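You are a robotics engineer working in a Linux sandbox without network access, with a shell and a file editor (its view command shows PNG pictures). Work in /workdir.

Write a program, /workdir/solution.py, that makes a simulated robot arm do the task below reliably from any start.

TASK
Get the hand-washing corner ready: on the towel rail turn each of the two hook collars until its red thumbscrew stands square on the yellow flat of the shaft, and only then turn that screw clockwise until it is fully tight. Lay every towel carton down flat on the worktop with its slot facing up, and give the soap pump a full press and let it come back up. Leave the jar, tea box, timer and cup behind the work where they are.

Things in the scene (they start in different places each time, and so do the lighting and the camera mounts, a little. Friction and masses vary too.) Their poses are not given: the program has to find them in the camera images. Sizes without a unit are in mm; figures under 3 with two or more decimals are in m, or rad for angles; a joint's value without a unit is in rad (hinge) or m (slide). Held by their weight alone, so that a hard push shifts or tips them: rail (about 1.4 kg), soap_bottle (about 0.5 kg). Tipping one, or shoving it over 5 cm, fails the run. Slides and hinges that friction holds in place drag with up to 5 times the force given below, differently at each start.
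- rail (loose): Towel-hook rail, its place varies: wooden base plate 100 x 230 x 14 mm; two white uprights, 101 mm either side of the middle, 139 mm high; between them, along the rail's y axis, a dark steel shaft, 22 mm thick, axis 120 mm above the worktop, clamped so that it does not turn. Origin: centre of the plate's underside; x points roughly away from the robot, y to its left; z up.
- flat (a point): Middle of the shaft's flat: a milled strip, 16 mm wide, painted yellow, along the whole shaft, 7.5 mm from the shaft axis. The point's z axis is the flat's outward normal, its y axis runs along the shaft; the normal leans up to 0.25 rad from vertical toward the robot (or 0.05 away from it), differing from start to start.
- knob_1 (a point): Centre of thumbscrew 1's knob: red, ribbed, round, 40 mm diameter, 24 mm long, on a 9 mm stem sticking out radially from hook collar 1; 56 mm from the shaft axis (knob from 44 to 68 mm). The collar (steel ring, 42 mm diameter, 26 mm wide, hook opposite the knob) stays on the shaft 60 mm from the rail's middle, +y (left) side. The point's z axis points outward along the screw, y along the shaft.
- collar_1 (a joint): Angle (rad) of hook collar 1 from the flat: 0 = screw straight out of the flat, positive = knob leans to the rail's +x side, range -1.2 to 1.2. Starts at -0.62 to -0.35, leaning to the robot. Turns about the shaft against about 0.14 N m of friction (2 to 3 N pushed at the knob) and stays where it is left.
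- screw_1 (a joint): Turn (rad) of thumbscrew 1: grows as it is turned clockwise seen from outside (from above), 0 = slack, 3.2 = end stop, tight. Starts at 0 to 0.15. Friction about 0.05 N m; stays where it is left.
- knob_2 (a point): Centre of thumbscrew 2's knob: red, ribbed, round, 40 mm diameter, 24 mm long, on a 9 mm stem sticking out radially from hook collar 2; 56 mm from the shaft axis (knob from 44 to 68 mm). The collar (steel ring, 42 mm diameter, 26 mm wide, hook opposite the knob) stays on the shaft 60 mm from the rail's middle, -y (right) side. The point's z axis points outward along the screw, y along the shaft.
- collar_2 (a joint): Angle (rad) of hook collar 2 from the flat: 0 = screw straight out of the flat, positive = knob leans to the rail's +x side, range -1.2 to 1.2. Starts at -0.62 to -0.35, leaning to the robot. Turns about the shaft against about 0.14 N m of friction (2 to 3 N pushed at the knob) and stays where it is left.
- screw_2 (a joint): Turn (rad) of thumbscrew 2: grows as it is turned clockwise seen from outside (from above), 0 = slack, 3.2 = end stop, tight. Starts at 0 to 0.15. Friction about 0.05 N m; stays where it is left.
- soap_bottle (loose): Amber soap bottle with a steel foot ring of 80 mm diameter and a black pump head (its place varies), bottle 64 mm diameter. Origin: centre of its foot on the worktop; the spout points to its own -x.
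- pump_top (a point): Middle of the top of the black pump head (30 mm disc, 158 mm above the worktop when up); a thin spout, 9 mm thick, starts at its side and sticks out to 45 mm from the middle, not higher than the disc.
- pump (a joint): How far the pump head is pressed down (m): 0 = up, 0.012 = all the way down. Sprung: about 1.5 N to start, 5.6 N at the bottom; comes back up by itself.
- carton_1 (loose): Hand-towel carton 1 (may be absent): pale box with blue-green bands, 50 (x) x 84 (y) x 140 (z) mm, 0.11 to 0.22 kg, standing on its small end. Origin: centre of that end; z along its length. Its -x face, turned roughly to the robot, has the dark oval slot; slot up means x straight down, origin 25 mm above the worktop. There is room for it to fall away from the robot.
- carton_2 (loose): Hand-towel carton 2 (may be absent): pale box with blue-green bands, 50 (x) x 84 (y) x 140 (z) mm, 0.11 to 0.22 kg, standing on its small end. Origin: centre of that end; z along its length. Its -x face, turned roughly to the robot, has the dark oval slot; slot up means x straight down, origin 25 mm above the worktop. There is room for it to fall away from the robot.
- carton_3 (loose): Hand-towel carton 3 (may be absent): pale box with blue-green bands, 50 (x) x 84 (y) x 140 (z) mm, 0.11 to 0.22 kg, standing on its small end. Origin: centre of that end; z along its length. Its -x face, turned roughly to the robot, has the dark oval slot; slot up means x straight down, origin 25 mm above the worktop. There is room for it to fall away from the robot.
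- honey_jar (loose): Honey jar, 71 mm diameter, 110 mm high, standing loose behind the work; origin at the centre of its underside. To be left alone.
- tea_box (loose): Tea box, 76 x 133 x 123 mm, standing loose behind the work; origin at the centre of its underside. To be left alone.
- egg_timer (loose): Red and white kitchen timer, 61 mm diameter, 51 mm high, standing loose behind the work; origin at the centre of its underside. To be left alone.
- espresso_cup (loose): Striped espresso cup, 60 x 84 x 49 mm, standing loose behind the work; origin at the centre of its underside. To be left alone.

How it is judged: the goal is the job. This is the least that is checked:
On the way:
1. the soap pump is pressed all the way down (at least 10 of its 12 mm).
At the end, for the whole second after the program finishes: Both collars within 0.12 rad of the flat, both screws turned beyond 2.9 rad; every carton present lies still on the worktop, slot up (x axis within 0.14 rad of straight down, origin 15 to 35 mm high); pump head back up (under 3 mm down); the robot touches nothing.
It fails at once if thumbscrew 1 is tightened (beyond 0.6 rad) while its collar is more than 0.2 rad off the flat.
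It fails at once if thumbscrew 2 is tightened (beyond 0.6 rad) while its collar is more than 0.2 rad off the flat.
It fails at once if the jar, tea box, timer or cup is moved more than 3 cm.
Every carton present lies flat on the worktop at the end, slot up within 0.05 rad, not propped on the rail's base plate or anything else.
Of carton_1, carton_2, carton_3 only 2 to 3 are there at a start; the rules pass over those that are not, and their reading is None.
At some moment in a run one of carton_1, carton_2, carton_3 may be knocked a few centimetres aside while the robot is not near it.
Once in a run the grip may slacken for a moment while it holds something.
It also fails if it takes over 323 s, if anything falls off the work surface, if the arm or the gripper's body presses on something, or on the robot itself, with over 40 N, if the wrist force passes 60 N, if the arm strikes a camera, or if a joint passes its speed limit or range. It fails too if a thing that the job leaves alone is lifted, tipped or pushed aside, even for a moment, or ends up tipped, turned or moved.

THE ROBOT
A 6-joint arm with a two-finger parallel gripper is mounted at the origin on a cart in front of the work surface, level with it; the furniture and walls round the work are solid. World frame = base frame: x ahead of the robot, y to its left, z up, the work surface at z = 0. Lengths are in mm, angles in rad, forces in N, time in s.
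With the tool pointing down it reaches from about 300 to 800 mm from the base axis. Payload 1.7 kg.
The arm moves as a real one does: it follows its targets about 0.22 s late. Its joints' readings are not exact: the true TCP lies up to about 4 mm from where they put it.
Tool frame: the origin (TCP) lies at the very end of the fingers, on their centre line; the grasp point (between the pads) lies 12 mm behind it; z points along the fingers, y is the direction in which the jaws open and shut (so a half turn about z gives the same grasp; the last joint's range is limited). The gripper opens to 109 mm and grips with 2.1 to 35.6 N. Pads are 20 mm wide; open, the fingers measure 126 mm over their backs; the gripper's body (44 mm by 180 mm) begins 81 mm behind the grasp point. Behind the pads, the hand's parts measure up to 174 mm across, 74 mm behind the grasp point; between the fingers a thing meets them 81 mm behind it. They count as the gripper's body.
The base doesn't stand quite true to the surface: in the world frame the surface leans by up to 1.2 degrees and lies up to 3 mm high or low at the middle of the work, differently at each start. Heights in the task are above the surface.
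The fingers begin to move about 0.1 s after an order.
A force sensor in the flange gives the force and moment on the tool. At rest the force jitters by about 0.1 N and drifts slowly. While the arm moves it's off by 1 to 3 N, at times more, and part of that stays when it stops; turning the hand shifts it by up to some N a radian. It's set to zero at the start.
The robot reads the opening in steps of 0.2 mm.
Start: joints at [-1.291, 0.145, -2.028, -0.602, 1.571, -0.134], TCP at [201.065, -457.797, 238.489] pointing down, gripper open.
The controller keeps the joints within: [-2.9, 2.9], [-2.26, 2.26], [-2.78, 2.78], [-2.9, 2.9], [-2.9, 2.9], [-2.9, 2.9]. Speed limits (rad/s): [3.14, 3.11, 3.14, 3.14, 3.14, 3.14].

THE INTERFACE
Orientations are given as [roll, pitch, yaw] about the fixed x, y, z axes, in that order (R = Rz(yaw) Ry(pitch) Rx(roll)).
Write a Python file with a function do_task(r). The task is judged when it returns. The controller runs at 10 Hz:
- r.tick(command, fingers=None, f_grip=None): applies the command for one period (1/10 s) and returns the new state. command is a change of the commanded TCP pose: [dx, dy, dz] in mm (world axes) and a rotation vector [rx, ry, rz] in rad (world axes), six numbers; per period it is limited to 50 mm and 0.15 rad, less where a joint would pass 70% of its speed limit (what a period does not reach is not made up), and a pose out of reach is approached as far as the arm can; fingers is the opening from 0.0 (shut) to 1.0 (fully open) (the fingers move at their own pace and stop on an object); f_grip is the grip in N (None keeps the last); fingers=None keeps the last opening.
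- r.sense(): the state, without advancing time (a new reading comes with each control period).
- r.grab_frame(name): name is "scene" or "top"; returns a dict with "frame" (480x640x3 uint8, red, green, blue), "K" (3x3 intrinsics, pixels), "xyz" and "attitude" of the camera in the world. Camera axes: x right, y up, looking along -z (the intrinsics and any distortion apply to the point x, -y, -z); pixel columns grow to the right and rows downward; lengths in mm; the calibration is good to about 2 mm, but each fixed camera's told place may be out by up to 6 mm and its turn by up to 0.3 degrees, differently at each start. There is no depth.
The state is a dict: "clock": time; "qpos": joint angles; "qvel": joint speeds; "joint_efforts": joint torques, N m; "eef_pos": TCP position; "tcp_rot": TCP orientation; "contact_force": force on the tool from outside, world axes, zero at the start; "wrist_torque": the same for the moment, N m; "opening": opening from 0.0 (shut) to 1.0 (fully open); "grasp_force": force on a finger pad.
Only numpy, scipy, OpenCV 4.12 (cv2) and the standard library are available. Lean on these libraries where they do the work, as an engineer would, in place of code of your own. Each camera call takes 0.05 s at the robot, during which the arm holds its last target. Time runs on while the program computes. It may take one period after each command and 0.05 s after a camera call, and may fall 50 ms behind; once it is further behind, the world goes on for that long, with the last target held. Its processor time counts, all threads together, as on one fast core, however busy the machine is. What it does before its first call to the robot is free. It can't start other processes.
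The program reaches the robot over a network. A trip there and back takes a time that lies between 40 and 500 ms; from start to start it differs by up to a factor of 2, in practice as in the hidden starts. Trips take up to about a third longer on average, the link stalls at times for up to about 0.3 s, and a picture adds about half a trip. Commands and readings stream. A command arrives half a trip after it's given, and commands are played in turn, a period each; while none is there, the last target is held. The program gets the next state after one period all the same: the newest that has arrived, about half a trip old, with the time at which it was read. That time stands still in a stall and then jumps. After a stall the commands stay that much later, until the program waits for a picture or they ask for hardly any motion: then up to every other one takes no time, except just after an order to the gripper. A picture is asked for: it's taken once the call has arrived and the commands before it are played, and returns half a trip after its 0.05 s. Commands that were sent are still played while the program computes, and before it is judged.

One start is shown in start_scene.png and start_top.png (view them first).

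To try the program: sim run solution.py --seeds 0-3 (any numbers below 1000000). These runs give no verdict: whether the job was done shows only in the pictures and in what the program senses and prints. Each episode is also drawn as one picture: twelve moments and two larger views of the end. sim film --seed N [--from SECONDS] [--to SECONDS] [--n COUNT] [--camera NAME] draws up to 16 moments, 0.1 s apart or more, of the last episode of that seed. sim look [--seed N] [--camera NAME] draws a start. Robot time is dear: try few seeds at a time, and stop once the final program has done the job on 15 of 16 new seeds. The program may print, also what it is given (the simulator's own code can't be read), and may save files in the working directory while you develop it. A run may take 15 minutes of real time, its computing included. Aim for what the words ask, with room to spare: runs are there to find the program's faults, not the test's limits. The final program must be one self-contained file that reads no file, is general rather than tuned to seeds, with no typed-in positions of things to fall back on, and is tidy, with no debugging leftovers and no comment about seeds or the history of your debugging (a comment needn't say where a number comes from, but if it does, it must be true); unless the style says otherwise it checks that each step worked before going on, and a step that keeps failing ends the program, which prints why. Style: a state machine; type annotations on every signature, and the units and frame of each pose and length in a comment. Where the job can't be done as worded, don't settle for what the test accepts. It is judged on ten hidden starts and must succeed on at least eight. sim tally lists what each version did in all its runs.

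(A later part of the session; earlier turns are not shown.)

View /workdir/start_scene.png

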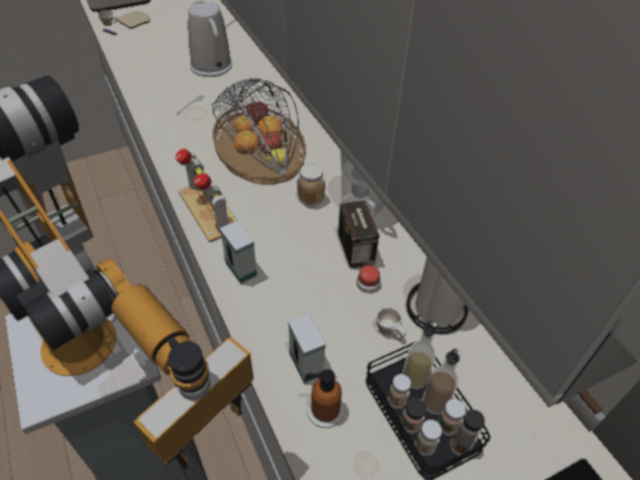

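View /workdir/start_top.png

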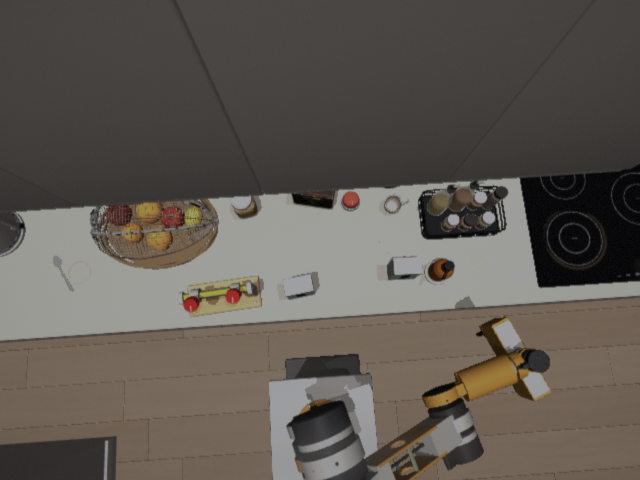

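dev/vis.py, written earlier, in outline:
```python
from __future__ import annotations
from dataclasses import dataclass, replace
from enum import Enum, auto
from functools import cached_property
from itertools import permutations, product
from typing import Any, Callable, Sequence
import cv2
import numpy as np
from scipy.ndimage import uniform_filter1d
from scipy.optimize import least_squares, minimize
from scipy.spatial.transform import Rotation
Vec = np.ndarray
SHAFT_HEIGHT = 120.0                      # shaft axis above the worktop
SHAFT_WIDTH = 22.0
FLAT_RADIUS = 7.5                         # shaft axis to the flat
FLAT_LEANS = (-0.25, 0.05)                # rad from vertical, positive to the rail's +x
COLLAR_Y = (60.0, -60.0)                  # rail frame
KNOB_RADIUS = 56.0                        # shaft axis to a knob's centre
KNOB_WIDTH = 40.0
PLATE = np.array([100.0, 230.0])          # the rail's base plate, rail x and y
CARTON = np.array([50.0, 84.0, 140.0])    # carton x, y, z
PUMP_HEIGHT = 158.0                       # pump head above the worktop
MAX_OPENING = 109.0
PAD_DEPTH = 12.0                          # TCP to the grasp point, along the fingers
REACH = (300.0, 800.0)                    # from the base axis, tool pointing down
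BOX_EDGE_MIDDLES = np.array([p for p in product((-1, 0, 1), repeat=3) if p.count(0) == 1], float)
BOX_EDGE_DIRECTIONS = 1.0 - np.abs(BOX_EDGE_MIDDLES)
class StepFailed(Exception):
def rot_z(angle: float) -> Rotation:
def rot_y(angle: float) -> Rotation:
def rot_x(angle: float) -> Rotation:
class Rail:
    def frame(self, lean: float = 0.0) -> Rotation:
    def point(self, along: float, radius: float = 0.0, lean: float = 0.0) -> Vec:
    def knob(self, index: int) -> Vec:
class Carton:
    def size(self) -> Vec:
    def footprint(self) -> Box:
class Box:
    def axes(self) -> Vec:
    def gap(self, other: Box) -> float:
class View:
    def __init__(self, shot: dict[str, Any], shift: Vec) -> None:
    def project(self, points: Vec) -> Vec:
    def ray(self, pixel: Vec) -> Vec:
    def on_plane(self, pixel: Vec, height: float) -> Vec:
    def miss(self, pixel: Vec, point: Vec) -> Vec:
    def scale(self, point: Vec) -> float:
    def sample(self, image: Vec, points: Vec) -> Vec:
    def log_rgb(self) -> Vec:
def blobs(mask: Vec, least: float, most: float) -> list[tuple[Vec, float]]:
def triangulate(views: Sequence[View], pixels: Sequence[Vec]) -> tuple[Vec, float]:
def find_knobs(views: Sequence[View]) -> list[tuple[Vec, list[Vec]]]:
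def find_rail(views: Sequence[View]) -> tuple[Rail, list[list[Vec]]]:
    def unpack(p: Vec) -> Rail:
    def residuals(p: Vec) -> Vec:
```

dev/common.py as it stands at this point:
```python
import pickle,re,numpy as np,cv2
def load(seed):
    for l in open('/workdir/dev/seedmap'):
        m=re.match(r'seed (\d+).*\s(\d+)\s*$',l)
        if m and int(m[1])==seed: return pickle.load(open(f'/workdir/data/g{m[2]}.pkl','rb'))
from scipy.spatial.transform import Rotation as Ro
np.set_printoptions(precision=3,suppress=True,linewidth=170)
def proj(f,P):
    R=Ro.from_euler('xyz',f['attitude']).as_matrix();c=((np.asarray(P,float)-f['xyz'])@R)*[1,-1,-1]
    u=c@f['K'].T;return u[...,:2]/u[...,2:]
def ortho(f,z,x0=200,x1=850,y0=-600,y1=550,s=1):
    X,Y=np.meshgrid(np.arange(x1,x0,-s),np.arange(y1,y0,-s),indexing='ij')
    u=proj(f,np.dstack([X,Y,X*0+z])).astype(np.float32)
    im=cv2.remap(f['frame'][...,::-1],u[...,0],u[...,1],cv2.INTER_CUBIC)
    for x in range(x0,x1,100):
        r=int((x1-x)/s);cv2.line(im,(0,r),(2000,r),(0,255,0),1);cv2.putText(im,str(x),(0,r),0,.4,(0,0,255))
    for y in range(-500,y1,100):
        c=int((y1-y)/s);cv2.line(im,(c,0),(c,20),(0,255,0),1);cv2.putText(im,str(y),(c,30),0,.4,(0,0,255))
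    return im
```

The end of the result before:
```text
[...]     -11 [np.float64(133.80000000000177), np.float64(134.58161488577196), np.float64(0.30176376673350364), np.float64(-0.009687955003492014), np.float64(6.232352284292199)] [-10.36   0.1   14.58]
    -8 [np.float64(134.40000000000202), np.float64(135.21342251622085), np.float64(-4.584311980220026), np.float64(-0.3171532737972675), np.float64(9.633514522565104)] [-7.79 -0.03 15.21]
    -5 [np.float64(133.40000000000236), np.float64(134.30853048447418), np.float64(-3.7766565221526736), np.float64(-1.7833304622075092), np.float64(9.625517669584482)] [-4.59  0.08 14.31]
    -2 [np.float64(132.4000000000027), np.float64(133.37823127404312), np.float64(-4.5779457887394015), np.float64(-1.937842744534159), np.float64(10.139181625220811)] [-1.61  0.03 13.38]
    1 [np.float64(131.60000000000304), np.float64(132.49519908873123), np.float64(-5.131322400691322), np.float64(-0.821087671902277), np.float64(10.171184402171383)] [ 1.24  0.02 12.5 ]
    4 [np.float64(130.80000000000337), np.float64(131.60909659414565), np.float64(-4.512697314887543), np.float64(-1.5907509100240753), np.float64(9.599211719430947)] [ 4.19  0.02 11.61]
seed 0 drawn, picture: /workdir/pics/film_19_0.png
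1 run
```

```bash
cd /workdir; sim film --seed 0 --from 9 --to 30 --n 8; python3 - <<'E'
import pickle,numpy as np
np.set_printoptions(precision=2,suppress=True,linewidth=170)
for l in pickle.load(open('dev/e1.pkl','rb'))[1:]: print(np.array(l)[-15:-3].T)
import cv2
L,F=pickle.load(open('dev/kin.pkl','rb'))
cv2.imwrite('pics/a.png',cv2.resize(F[0]['frame'][100:340,100:340,::-1],None,fx=4,fy=4,interpolation=cv2.INTER_CUBIC))
E
ls -t pics
```

View /workdir/pics/film_19_0.png

View /workdir/pics/a.png

```text
picture: /workdir/pics/part_0_0.png
[[129.6  129.4  129.2  129.   128.8  128.6  128.4  128.4  128.4  128.4  128.4  128.4 ]
 [130.64 130.45 130.27 130.04 129.89 129.73 129.67 129.56 129.48 129.44 129.36 129.36]
 [ -0.34  -0.91  -1.14  -0.59  -0.7   -0.6   -1.34  -2.46  -3.64  -4.35  -5.49  -5.77]
 [ -0.09   0.16   0.03  -0.33  -0.1   -0.11  -0.07  -0.31   0.49   0.09   0.32  -0.11]
 [  0.33   0.03   0.17   0.72   1.02   2.11   2.61   4.39   6.05   7.49   8.76   9.56]]
[[132.   131.8  131.6  131.4  131.2  131.   130.8  130.8  130.8  130.8  130.8  130.8 ]
 [133.97 133.97 133.97 133.97 133.96 133.64 133.01 132.56 132.11 132.02 132.   131.99]
 [  0.18   0.46   0.34   0.23   0.35  -0.47  -1.49  -1.07  -1.42  -1.98  -2.14  -1.87]
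 [  0.35   0.64   0.56   0.32   0.51   0.49   0.38  -0.04  -0.04   0.21   0.31   0.63]
 [ -0.11  -0.04  -0.04  -0.01   0.5    1.54   3.87   4.26   6.48   7.31   7.74   7.62]]
[[133.6  133.4  133.2  133.   132.8  132.6  132.4  132.4  132.4  132.4  132.4  132.4 ]
 [135.37 135.65 135.82 135.89 135.54 135.37 134.84 134.48 134.13 134.04 133.94 133.89]
 [  0.08  -0.25  -0.12   0.19  -0.38  -0.26   0.33  -0.51  -1.04  -1.09  -0.88  -0.97]
 [ -0.35  -0.78  -0.61  -0.02   0.06   0.25   0.31  -0.18   0.33  -0.24   0.17  -0.28]
 [  0.16   0.16  -0.24  -0.68  -0.04   0.9    3.09   5.61   5.98   6.93   7.08   7.05]]
[[135.   134.8  134.6  134.4  134.2  134.   133.8  133.8  133.8  133.8  133.8  133.8 ]
 [137.78 137.82 137.4  136.45 135.73 135.57 135.37 135.13 134.98 134.74 134.64 134.58]
 [  0.44   0.16   0.17   0.51   0.94   0.72   0.53   0.76   0.79   0.84   0.78   0.82]
 [  0.16  -0.1   -0.25  -0.09   0.45  -0.07  -0.38  -0.2   -0.29  -0.22  -0.05  -0.18]
 [  0.24  -0.13  -0.45  -0.7    1.3    2.1    2.99   4.08   4.65   5.97   6.31   6.24]]
[[135.6  135.4  135.2  135.   134.8  134.6  134.4  134.4  134.4  134.4  134.4  134.4 ]
 [137.06 136.6  136.29 136.   135.82 135.65 135.48 135.4  135.34 135.27 135.25 135.23]
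 [  1.38   0.96   0.93   0.65   0.63   0.72  -0.65  -1.68  -2.57  -3.61  -4.42  -4.6 ]
 [  1.33   1.38   0.84   1.05   0.84   1.49   1.     0.71   0.72  -0.01   0.07  -0.03]
 [  1.59   1.18   1.39   1.19   1.46   1.23   2.71   4.54   5.85   8.32   9.22   9.55]]
[[134.6  134.4  134.2  134.   133.8  133.6  133.4  133.4  133.4  133.4  133.4  133.4 ]
 [135.56 135.44 135.11 134.9  134.77 134.63 134.55 134.53 134.43 134.4  134.38 134.34]
 [  0.55   0.16   0.16   0.64   0.73  -0.32  -1.18  -1.86  -3.62  -4.96  -5.53  -5.77]
 [ -0.71  -0.87  -1.35  -1.29  -1.74  -1.6   -1.84  -2.03  -2.08  -2.18  -2.    -2.54]
 [  0.55   0.66   0.35   0.83   1.11   1.68   3.45   5.19   7.68   9.43  10.    10.46]]
[[133.6  133.4  133.2  133.   132.8  132.6  132.4  132.4  132.4  132.4  132.4  132.4 ]
 [134.64 134.41 134.25 134.01 133.81 133.7  133.64 133.58 133.53 133.47 133.43 133.42]
 [  0.42   0.24   0.78   0.64   0.8   -0.06  -1.2   -2.31  -3.41  -4.52  -5.09  -5.35]
 [ -0.33  -0.15  -0.16  -0.08  -0.32  -0.42  -0.48  -0.72  -0.99  -1.29  -1.55  -1.58]
 [  0.26  -0.16  -0.2    0.12   0.38   2.     3.45   5.23   7.36   8.73  10.15  10.26]]
[[132.8  132.6  132.4  132.2  132.   131.8  131.6  131.6  131.6  131.6  131.6  131.6 ]
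 [133.67 133.45 133.31 133.04 132.91 132.76 132.71 132.63 132.59 132.52 132.52 132.51]
 [  0.6    0.43   0.73   0.46   0.66  -0.56  -1.38  -3.18  -4.16  -4.14  -4.41  -4.72]
 [  0.67   0.81   0.56   0.53   0.59   0.47  -0.19  -0.5   -1.17  -0.53  -0.79  -0.55]
 [  1.25   1.1    0.5    0.84   0.77   2.33   3.97   6.15   8.36   9.39   9.69   9.97]]
[[132.   131.8  131.6  131.4  131.2  131.   130.8  130.8  130.8  130.8  130.8  130.8 ]
 [132.85 132.71 132.67 132.47 132.43 131.85 131.82 131.77 131.67 131.64 131.61 131.63]
 [  0.25   0.21   0.15   0.46   0.65   0.26  -0.78  -1.41  -2.51  -3.6   -4.33  -4.05]
 [  0.45   0.06   0.19   0.28   0.26  -0.03  -0.42  -0.78  -0.41  -1.47  -1.56  -1.35]
 [  0.89   1.09   0.99   0.98   0.88   2.03   3.58   4.14   6.15   8.18   8.91   8.79]]
a.png
part_0_0.png
film_19_0.png
b.png
film_18_0.png
look_1.png
```

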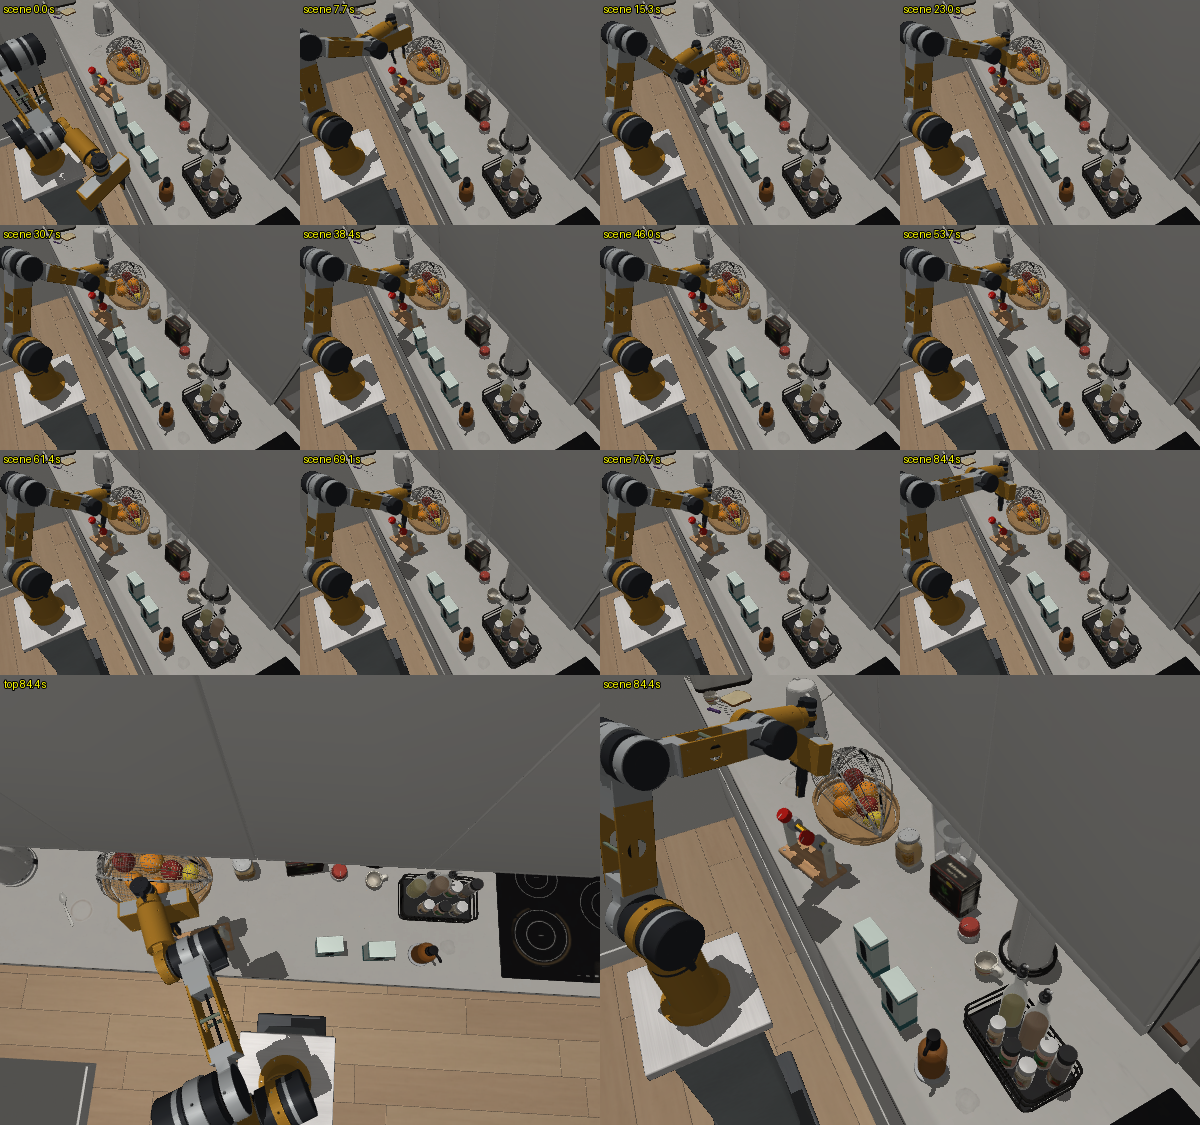

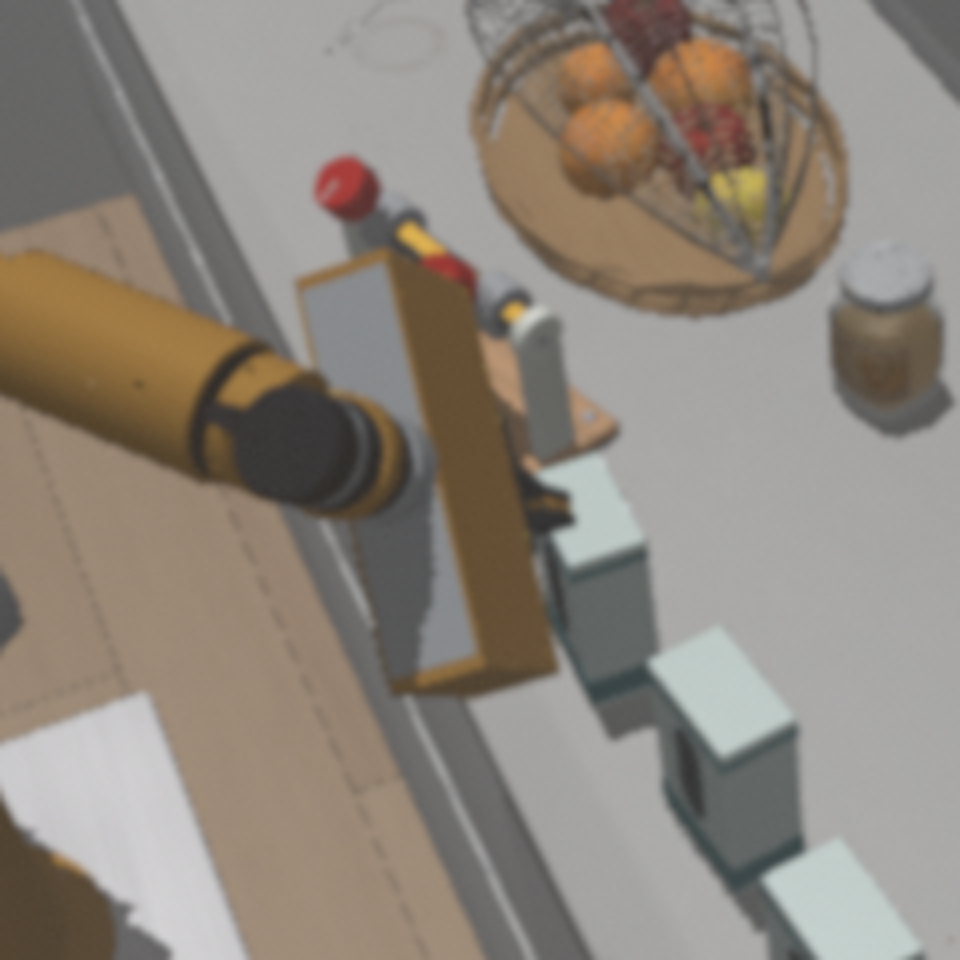

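```bash
cd /workdir; cp pics/part_0_0.png pics/b.png; sim film --seed 0 --from 38 --to 46 --n 16; sim tally
```

View /workdir/pics/b.png

```text
picture: /workdir/pics/part_1_0.png
version 1, dev/grab.py: 1 runs, on seeds 0; peak wrist force 0 N, highest fall 0 mm, largest shift of a thing to be left alone 0 mm
version 2, dev/grab.py: 16 runs, on seeds 0-15; peak wrist force 0 N, highest fall 0 mm, largest shift of a thing to be left alone 0 mm
version 3, dev/kin.py: 1 runs, on seeds 0; peak wrist force 1 N, highest fall 0 mm, largest shift of a thing to be left alone 0 mm
version 4, dev/e1.py: 1 runs, on seeds 0; peak wrist force 14 N, highest fall 589 mm, largest shift of a thing to be left alone 0 mm
The program as it stands hasn't run.
```

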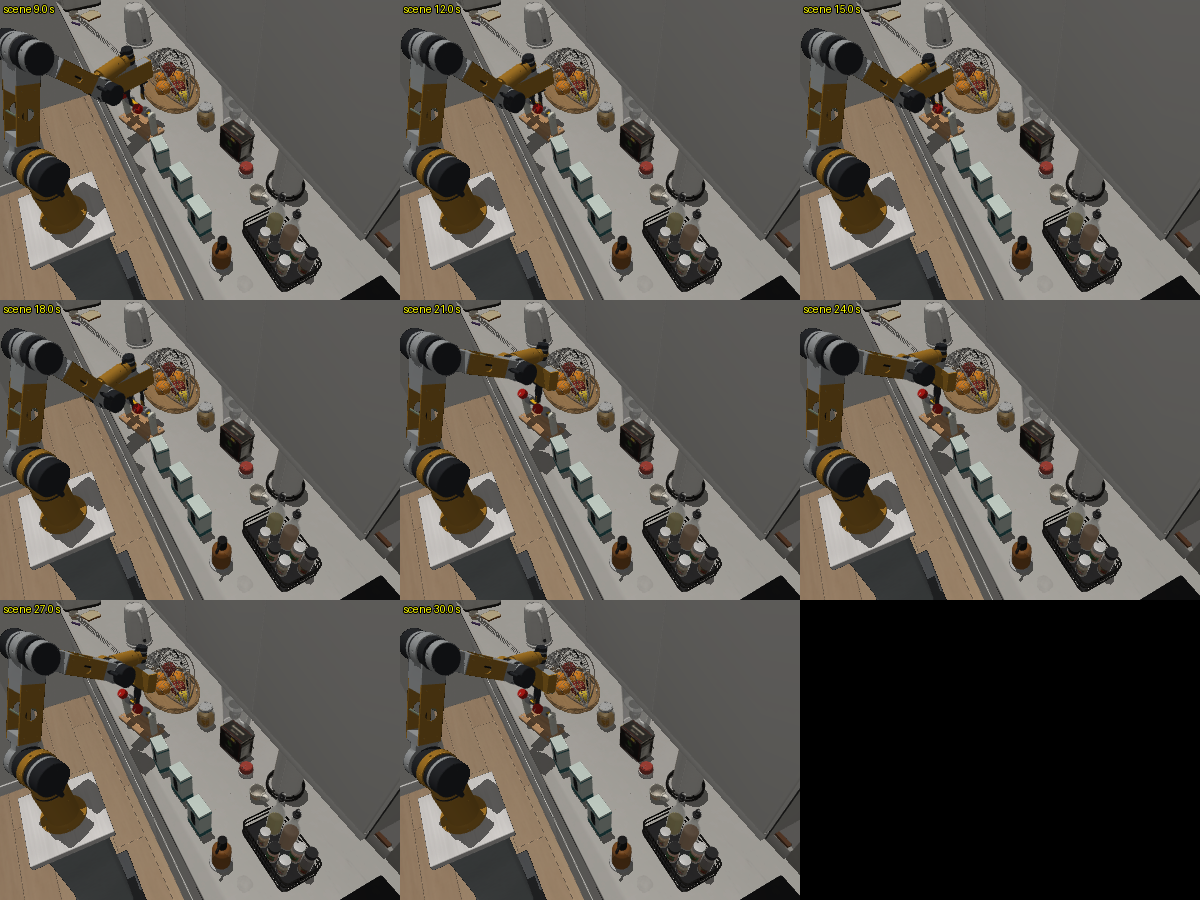

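View /workdir/pics/part_1_0.png

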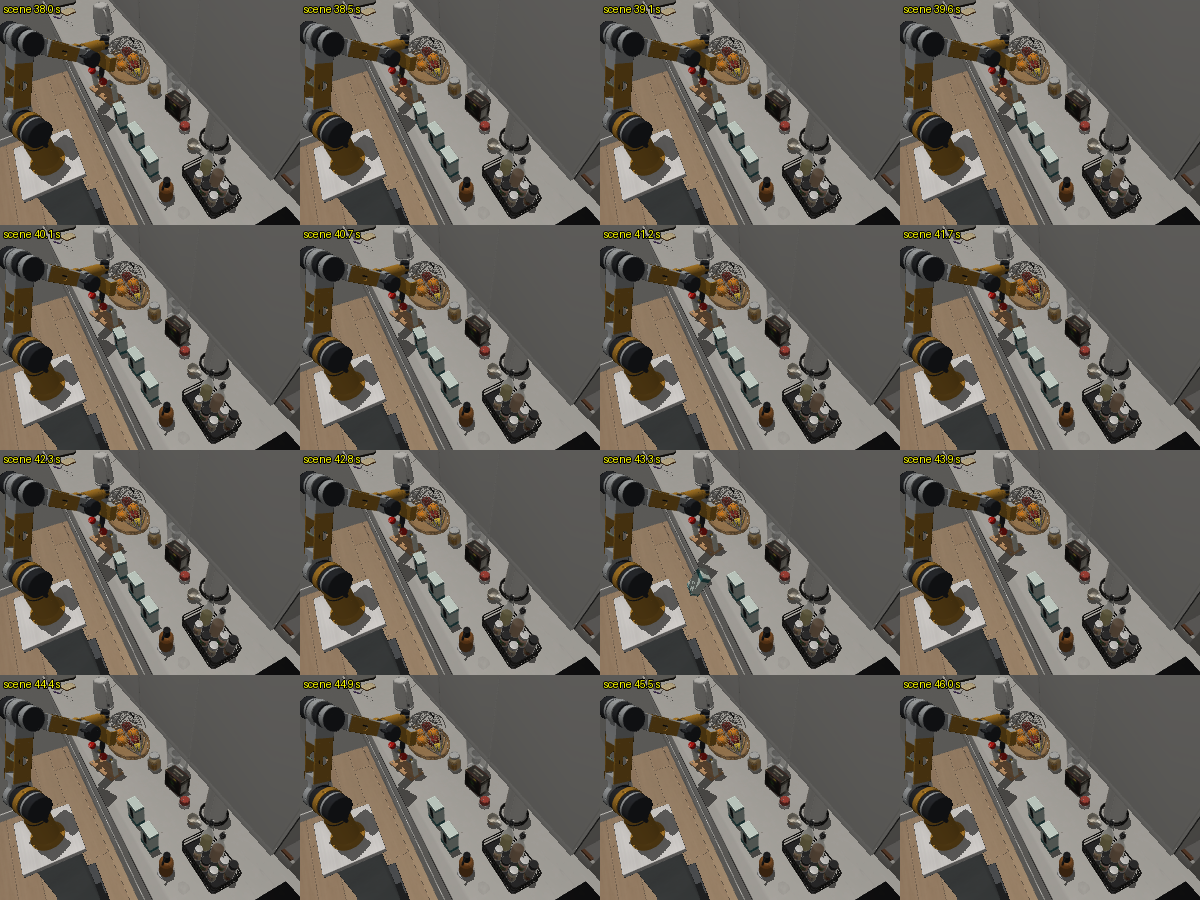

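```bash
cd /workdir; sim film --seed 0 --from 42.7 --to 43.5 --n 9; python3 -c "
import cv2;a=cv2.imread('pics/part_2_0.png');print(a.shape)"
```

View /workdir/pics/part_2_0.png

```text
picture: /workdir/pics/part_2_0.png
(900, 1200, 3)
```

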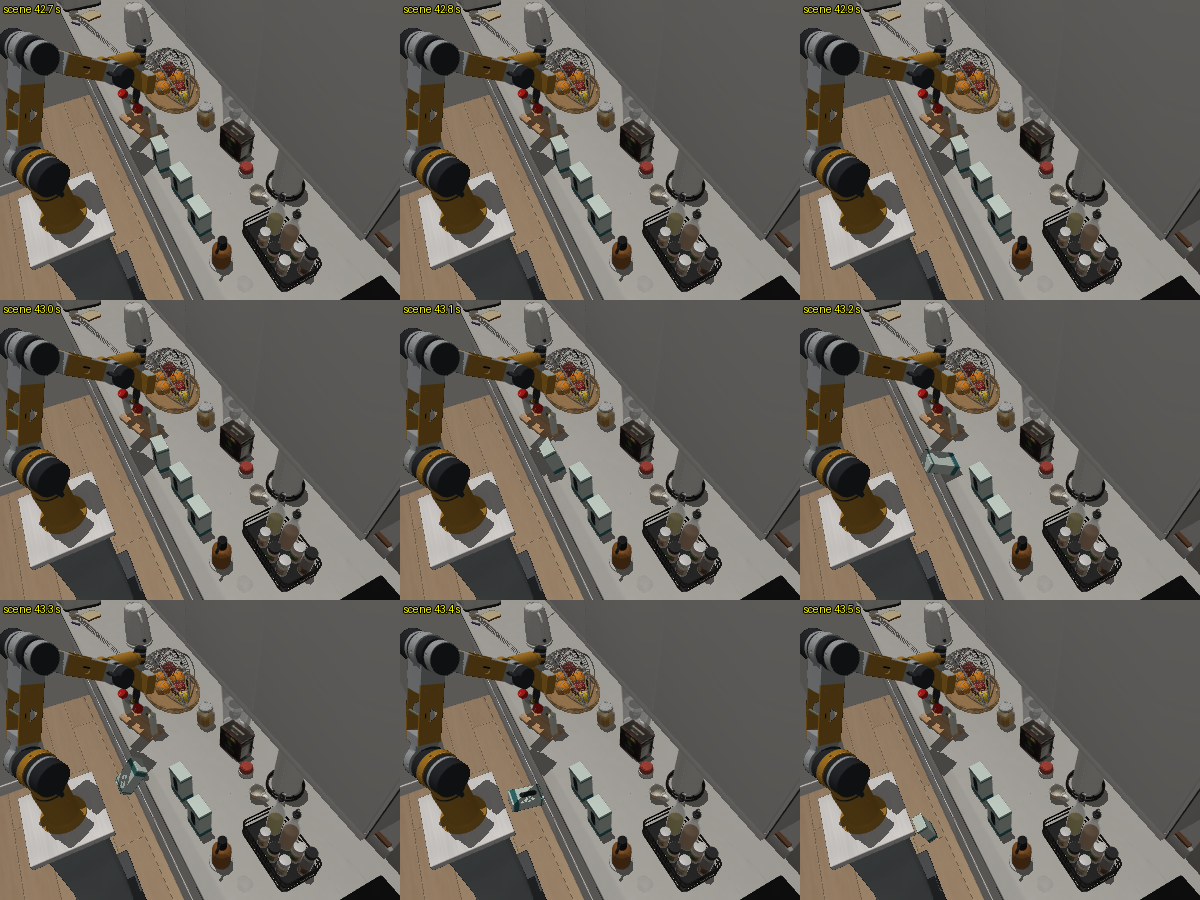

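```bash
cd /workdir/dev; cat > e2.py <<'E'
import sys,pickle; sys.path.insert(0,'/workdir/dev')
from vis import *
np.set_printoptions(precision=2,suppress=True,linewidth=170)
def do_task(r):
    a=Arm(r)
    V=[View(r.grab_frame(n),np.zeros(3)) for n in ('top','scene')]
    rail,px=find_rail(V);rail.centre[2]=120;print(rail)
    a.target_pos,a.target_rot=np.array([201.065, -457.797, 238.489]),tool_down(rot_z(-1.157))
    O=[]
    for o in (.99,.9,.8,.7,.6,.5,.4,.3,.2,.1,.03):
        a.step(fingers=o);a.hold(4);v=[]
        for k in range(5):
            a.step(fingers=o-.0012*k);v.append(a.state['opening'])
        for k in range(3):
            a.step();v.append(a.state['opening'])
        print(o,np.unique(v).tolist())
    R=tool_down(rail.frame(0.45))
    a.step(fingers=0,f_grip=20)
    a.glide(np.array([400,-150,260]),tool_down(rot_z(0.))); a.glide(rail.point(0,140),tool_down(rail.frame()))
    F=rail.frame().inv()
    a.glide(rail.point(0,60),R)
    z=26;L=[]
    for x in np.arange(2,-24,-2.):
        a.glide(rail.point(0,z)+rail.frame().apply([x,0,0]));a.settle(.5)
        f0,_=a.hold(2);log=[]
        while a.target_pos[2]>115:
            a.step(a.target_pos-[0,0,0.2]);log.append([*F.apply(a.pos-rail.centre),*F.apply(a.force-f0)])
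            if (a.force-f0)[2]>2.5:break
        for i in range(4):
            a.step();log.append([*F.apply(a.pos-rail.centre),*F.apply(a.force-f0)])
        print(x,round(a.state['clock']),np.array(log[-5]),np.array(log[-1]))
        L.append(log);z=a.pos[2]-120+2.5;a.glide(a.target_pos+[0,0,3.5])
    a.move(rail.point(0,140))
    pickle.dump(L,open('/workdir/dev/e2.pkl','wb'))
E
cd ..; sim run dev/e2.py --seeds 5
```

```text
seed 5: ran (94.41 s)
  peaks (forces smoothed over 0.04 s; joint_speed as a share of its limit): {'wrist_N': 11.84, 'joint_speed': 0.29}
  printed:
    Rail(centre=array([450.39, 314.2 , 120.  ]), yaw=0.006276538598946098, leans=array([-0.7 , -0.71]))
    0.99 [0.9860268431697004, 0.9876172090457804, 0.9892075749218607, 0.9907979407979408]
    0.9 [0.895375988233131, 0.8969663541092113, 0.8985567199852914, 0.9001470858613716]
    0.8 [0.795182938040081, 0.7967733039161611, 0.7983636697922413, 0.7999540356683214, 0.8015444015444015]
    0.7 [0.6949898878470308, 0.6965802537231109, 0.698170619599191, 0.6997609854752712]
    0.6 [0.5963872035300607, 0.5979775694061408, 0.599567935282221, 0.6011583011583013]
    0.5 [0.4961941533370105, 0.49778451921309064, 0.49937488508917083, 0.500965250965251]
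    0.4 [0.3960011031439603, 0.3975914690200405, 0.39918183489612064, 0.40077220077220077]
    0.3 [0.29580805295091006, 0.29739841882699025, 0.2989887847030704, 0.30057915057915063, 0.30216951645523077]
    0.2 [0.1956150027578599, 0.19720536863394006, 0.19879573451002025, 0.20038610038610039, 0.20197646626218055]
    0.1 [0.0954219525648097, 0.09701231844088987, 0.09860268431697003, 0.10019305019305019, 0.10178341606913036]
    0.03 [0.02544585401728259, 0.027036219893362752, 0.02862658576944291, 0.030216951645523075]
    2.0 29 [ 2.23  0.12 13.22 -2.1  -0.9   4.9 ] [ 2.48  0.22 13.06 -3.12 -1.85  6.86]
    0.0 33 [ 0.15  0.11 14.26 -1.67 -1.14  4.98] [ 0.59  0.26 14.   -1.98 -2.24  6.32]
    -2.0 36 [-1.96  0.26 14.97 -2.76 -1.31  6.17] [-1.68  0.37 14.78 -4.15 -2.31 10.39]
    -4.0 40 [-3.87  0.1  15.31 -1.34 -0.34  2.52] [-3.76  0.16 14.55 -1.7  -0.81  5.59]
    unsettled [ 1.37  0.18 -2.51] 0.0006657549183536163
    -6.0 47 [-4.64  0.19 13.93 -0.95 -0.91  3.01] [-4.6   0.25 13.79 -1.94 -1.39  4.28]
    unsettled [ 1.82  0.43 -2.11] 0.00217934939386125
    -8.0 54 [-6.41  0.35 13.77  0.7   0.73  2.66] [-6.33  0.39 13.63  0.37  0.15  4.04]
    unsettled [ 1.86  0.45 -2.15] 0.002263028881680675
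    -10.0 60 [-9.02  0.27 13.25 -1.12  1.2   2.52] [-8.96  0.31 13.07 -1.94  0.85  3.74]
    -12.0 65 [-11.91   0.14  12.09  -1.09  -0.49   3.28] [-11.73   0.2   11.79  -3.07  -1.75   8.74]
    -14.0 70 [-13.91   0.06   8.21  -1.7   -0.9    2.98] [-13.78   0.12   8.02  -4.01  -2.24   8.96]
    -16.0 76 [-15.89   0.11   4.23  -1.95   1.05   3.18] [-15.78   0.15   4.    -4.39  -1.28   8.78]
    -18.0 80 [-18.01  -0.03   2.6   -0.46  -0.03   2.53] [-18.05   0.05   1.89   0.01  -0.2    2.81]
    -20.0 87 [-19.9    0.07  -3.87   0.02  -0.83   2.99] [-19.77   0.15  -4.14  -3.07  -3.06   8.82]
    -22.0 91 [-22.07  -0.01  -4.15   0.08  -0.04   0.34] [-22.03  -0.    -4.94   0.57   0.2    0.95]
seed 5 drawn, picture: /workdir/pics/film_20_5.png
1 run
```

```bash
cd /workdir/dev; python3 -c "
from common import *
from vis import *
T=[]
for i in (0,2,5,7,11,15):
    d=load(i);r=[]
    V=[View(d[n],np.zeros(3)) for n in ('top','scene')];rail,_=find_rail(V)
    for n,(h,w) in (('top',(20,42)),('scene',(20,20))):
        u=proj(d[n],rail.centre).astype(int);r.append(cv2.resize(d[n]['frame'][u[1]-h:u[1]+h,u[0]-w:u[0]+w,::-1],None,fx=8,fy=8,interpolation=cv2.INTER_NEAREST))
        if n=='top' and i in(5,2):
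            for c in range(3):print(d[n]['frame'][u[1]-7:u[1]+8,u[0]-11:u[0]+11,c])
    T.append(np.hstack(r))
cv2.imwrite('../pics/b.png',np.vstack([np.hstack(T[i:i+2]) for i in (0,2,4)]))
"
```

View /workdir/pics/b.png

View /workdir/pics/film_20_5.png

```text
[[145 187 190 191 192 190 189 190 189 188 189 189 190 189 191 190 190 190 190 190 191 190]
 [137 183 188 189 189 190 189 190 190 190 189 189 186 176 187 189 189 189 190 190 191 190]
 [124 168 173 176 180 181 183 188 190 188 177 176 170 135 173 189 191 191 191 192 191 191]
 [119 120 122 132 147 148 151 170 172 167 121 110 111 102 127 175 190 191 193 192 192 192]
 [172 159 157 151 146 135 132 125 117 110  96  87  88  89  99 123 169 174 175 176 176 178]
 [195 194 194 194 192 183 180 172 162 156 152 140 128 126 125 113 111 112 109 109 107 119]
 [194 196 195 197 197 195 196 195 194 193 192 189 182 180 178 169 156 152 146 139 128 127]
 [176 180 182 193 195 195 196 196 196 195 194 194 194 194 193 192 192 192 192 190 182 179]
 [107 109 124 179 186 190 190 193 193 193 192 193 194 194 194 194 195 195 195 196 194 195]
 [ 56  55  77 131 148 162 164 175 177 180 181 185 186 188 189 193 192 193 194 195 195 195]
 [ 73  67  70  74  81  92  95 102 105 122 128 146 149 160 164 176 178 180 181 186 189 191]
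 [ 94  94  94  93  91  84  82  78  74  79  81  83  81  91  94 103 111 124 133 147 161 165]
 [105 100 100  99  98  96  95  95  95  96  99  98  86  83  84  78  77  80  81  85  93  94]
 [143 112 107 106 106 101 102 102 100 111 139 137 106  97  96  95  94  94  95  93  85  85]
 [182 147 141 142 139 112 107 107 114 150 185 184 147 111 103 100 100  99  99  98  97 100]]
[[121 157 159 161 161 159 159 159 159 159 159 159 159 158 161 160 160 160 160 160 161 159]
 [114 154 158 159 159 159 159 160 159 159 159 159 156 147 157 159 159 159 160 159 160 160]
 [105 140 144 147 152 151 154 158 160 158 148 147 141 110 144 159 161 161 161 162 161 161]
 [101 102 104 112 122 123 125 141 143 138  99  88  89  82 103 146 159 161 162 162 163 162]
 [144 133 132 127 121 113 111 107 101  94  83  74  74  74  81 101 141 146 146 147 147 149]
 [159 159 158 158 157 151 149 144 137 131 127 116 107 106 105  96  94  95  93  91  89  98]
 [158 159 159 160 160 160 160 160 159 158 157 154 149 149 148 141 131 128 123 116 108 106]
 [141 145 147 158 160 159 160 160 159 160 158 158 158 159 158 157 155 157 156 154 150 147]
 [ 83  85  97 147 154 156 155 157 158 158 157 158 158 159 158 158 159 158 159 160 159 159]
 [ 48  48  67 114 126 134 135 142 144 147 149 153 152 153 154 157 156 157 158 158 159 159]
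 [ 60  55  59  63  69  79  83  90  93 106 111 125 126 133 135 143 146 147 149 152 155 155]
 [ 74  75  76  75  74  69  67  65  63  68  70  71  70  80  82  91 100 108 116 125 133 137]
 [ 84  80  80  80  79  77  76  76  76  78  79  79  69  68  69  66  67  69  71  73  81  82]
 [116  90  87  86  85  81  82  82  80  89 114 112  85  78  77  77  75  76  77  75  69  67]
 [152 120 116 116 114  90  87  86  93 123 155 154 120  90  82  80  81  80  80  77  77  67]]
[[ 92 117 118 120 120 118 118 119 118 118 118 118 118 117 119 118 119 119 119 118 120 119]
 [ 87 113 117 118 118 118 118 118 119 119 118 118 116 107 117 118 118 119 119 118 119 119]
 [ 80 103 107 109 112 112 114 117 119 117 108 107 103  79 105 119 120 121 120 121 119 120]
 [ 70  77  78  89  93  92  93 105 106 101  72  63  64  58  74 107 119 120 121 121 121 122]
 [ 82  81  84  92  84  76  74  74  74  69  61  60  59  57  61  74 104 107 108 108 109 111]
 [ 73  74  73  76  74  74  75  82  88  82  78  77  71  69  70  66  69  71  76  71  67  72]
 [ 71  71  71  72  72  72  73  74  75  74  74  72  74  74  75  79  80  81  88  78  73  70]
 [ 61  63  64  71  72  70  72  72  71  72  71  70  71  72  72  72  71  73  74  72  74  74]
 [ 38  39  44  77  76  74  72  71  71  71  70  71  71  72  71  70  71  71  71  72  71  72]
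 [ 39  39  48  82  76  73  73  75  76  75  76  76  74  71  72  71  70  71  72  72  71  72]
 [ 45  44  46  49  51  64  68  75  76  75  77  77  76  73  74  75  79  76  77  75  73  72]
 [ 53  55  54  54  53  51  50  52  51  54  54  55  56  65  68  76  85  78  84  76  73  74]
 [ 59  57  56  56  55  55  54  54  54  56  57  57  52  51  53  52  55  55  58  57  64  67]
 [ 83  64  62  60  61  57  58  59  57  62  82  80  59  55  54  54  53  54  55  53  50  51]
 [112  86  83  84  81  63  61  60  66  89 115 114  86  64  58  56  58  55  56  55  54  48]]
[[130 168 180 182 182 178 178 178 182 182 182 182 183 183 182 182 182 182 182 182 183 182]
 [117 135 178 181 179 177 176 178 181 181 182 182 182 181 182 181 182 182 181 182 182 182]
 [108 125 169 173 171 170 169 170 173 173 173 174 173 172 173 173 173 173 173 172 173 180]
 [ 85 106 137 140 139 137 137 138 139 139 138 139 140 138 140 139 139 139 138 137 140 162]
 [119 121 123 123 115 112 112 112 112 112 112 111 111 112 112 112 112 113 112 111 111 116]
 [168 169 168 167 158 157 157 157 157 157 157 157 157 157 158 157 158 158 157 158 158 156]
 [182 182 182 182 181 181 182 182 181 181 181 182 181 181 181 181 181 181 182 181 181 181]
 [183 183 183 183 183 183 184 183 183 183 183 183 183 183 183 183 184 184 184 184 184 184]
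 [178 178 178 178 177 177 177 177 177 176 178 178 177 178 179 181 182 182 182 183 182 182]
 [150 151 150 151 150 151 150 150 151 146 151 152 152 151 154 164 166 166 166 166 166 166]
 [ 99 101 102 100 102 101 103 103 103 101 103 104 103 104 105 106 106 105 105 106 104 105]
 [118 141 143 143 143 143 144 143 142 143 143 143 143 144 142 134 135 134 134 134 134 133]
 [130 175 179 179 179 179 179 179 179 179 179 179 179 180 179 179 178 178 178 178 178 175]
 [147 179 182 182 182 182 182 182 182 182 182 182 182 182 182 182 182 182 181 182 181 171]
 [166 181 183 182 182 182 182 182 182 182 182 182 182 183 183 183 182 183 183 182 179 148]]
[[108 147 157 159 159 152 151 152 161 162 162 163 164 164 164 164 164 165 165 164 166 165]
 [ 95 114 155 159 155 149 148 150 160 161 161 161 162 161 161 161 162 162 161 162 162 162]
 [ 88 105 148 152 144 142 142 144 152 152 153 154 153 153 153 153 153 152 153 152 153 158]
 [ 75  93 122 124 118 116 115 116 123 124 123 124 125 123 125 123 124 123 123 122 124 145]
 [118 120 122 120 112 108 110 109 110 110 110 109 109 110 110 109 109 110 109 109 109 112]
 [168 169 169 167 158 157 157 158 157 157 157 157 157 158 157 157 158 157 157 158 158 157]
 [183 183 183 183 181 181 182 182 182 181 181 182 181 181 182 181 181 181 182 182 182 181]
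 [183 183 183 184 183 183 184 184 183 184 184 183 184 183 183 184 184 184 184 184 184 184]
 [178 178 178 178 178 178 178 177 178 177 178 178 177 178 179 182 182 183 182 183 182 182]
 [150 151 150 150 150 151 150 151 151 146 151 152 152 151 154 165 166 166 166 167 166 166]
 [ 91  93  93  92  93  93  94  94  95  93  95  95  94  96  97 101 100 100 100 100  99 100]
 [ 98 123 126 126 126 126 126 126 125 125 126 126 126 126 124 119 120 119 119 120 120 117]
 [110 159 163 164 163 163 163 163 164 163 163 163 164 163 163 163 162 162 163 163 162 156]
 [128 162 166 165 165 164 164 164 165 164 164 164 164 164 164 164 163 162 162 162 159 140]
 [147 166 168 165 164 164 164 164 164 164 163 164 166 167 167 167 166 166 165 164 158  91]]
[[ 80 109 117 119 119 113 112 112 121 122 122 123 123 123 124 124 123 124 124 124 125 125]
 [ 70  82 116 119 115 111 110 112 120 121 122 122 122 121 121 122 121 121 121 121 121 122]
 [ 65  76 111 114 108 106 106 107 114 114 115 116 116 114 115 115 114 113 114 113 113 117]
 [ 59  72  93  94  90  88  87  88  93  93  93  93  94  93  95  93  93  92  92  92  92 108]
 [ 74  76  78  78  77  73  74  74  75  74  74  74  73  74  74  74  74  75  73  72  72  77]
 [ 79  80  79  79  81  82  81  81  81  81  81  81  81  82  81  81  82  81  81  81  82  82]
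 [ 81  80  80  81  80  80  80  81  81  80  81  81  80  80  81  81  80  80  81  80  80  81]
 [ 80  80  79  81  81  80  81  81  80  80  81  80  80  80  81  80  81  80  80  81  81  80]
 [ 80  80  80  80  80  79  79  79  79  78  80  80  79  80  80  79  80  81  80  81  80  80]
 [ 73  75  73  74  75  75  74  74  75  71  75  76  76  76  77  79  80  80  80  80  79  79]
 [ 66  67  68  67  68  68  70  69  69  69  71  71  69  72  73  76  75  76  75  75  74  76]
 [ 72  91  92  92  92  93  92  92  91  93  93  93  93  94  92  88  90  88  89  89  87  87]
 [ 80 119 123 123 123 123 122 123 124 123 123 123 123 124 122 122 122 122 123 122 121 117]
 [ 93 122 125 123 124 123 124 123 124 124 124 124 123 124 124 122 122 121 121 122 120 104]
 [109 125 126 124 124 123 124 122 123 123 123 123 124 126 125 125 124 124 124 123 119  67]]
```

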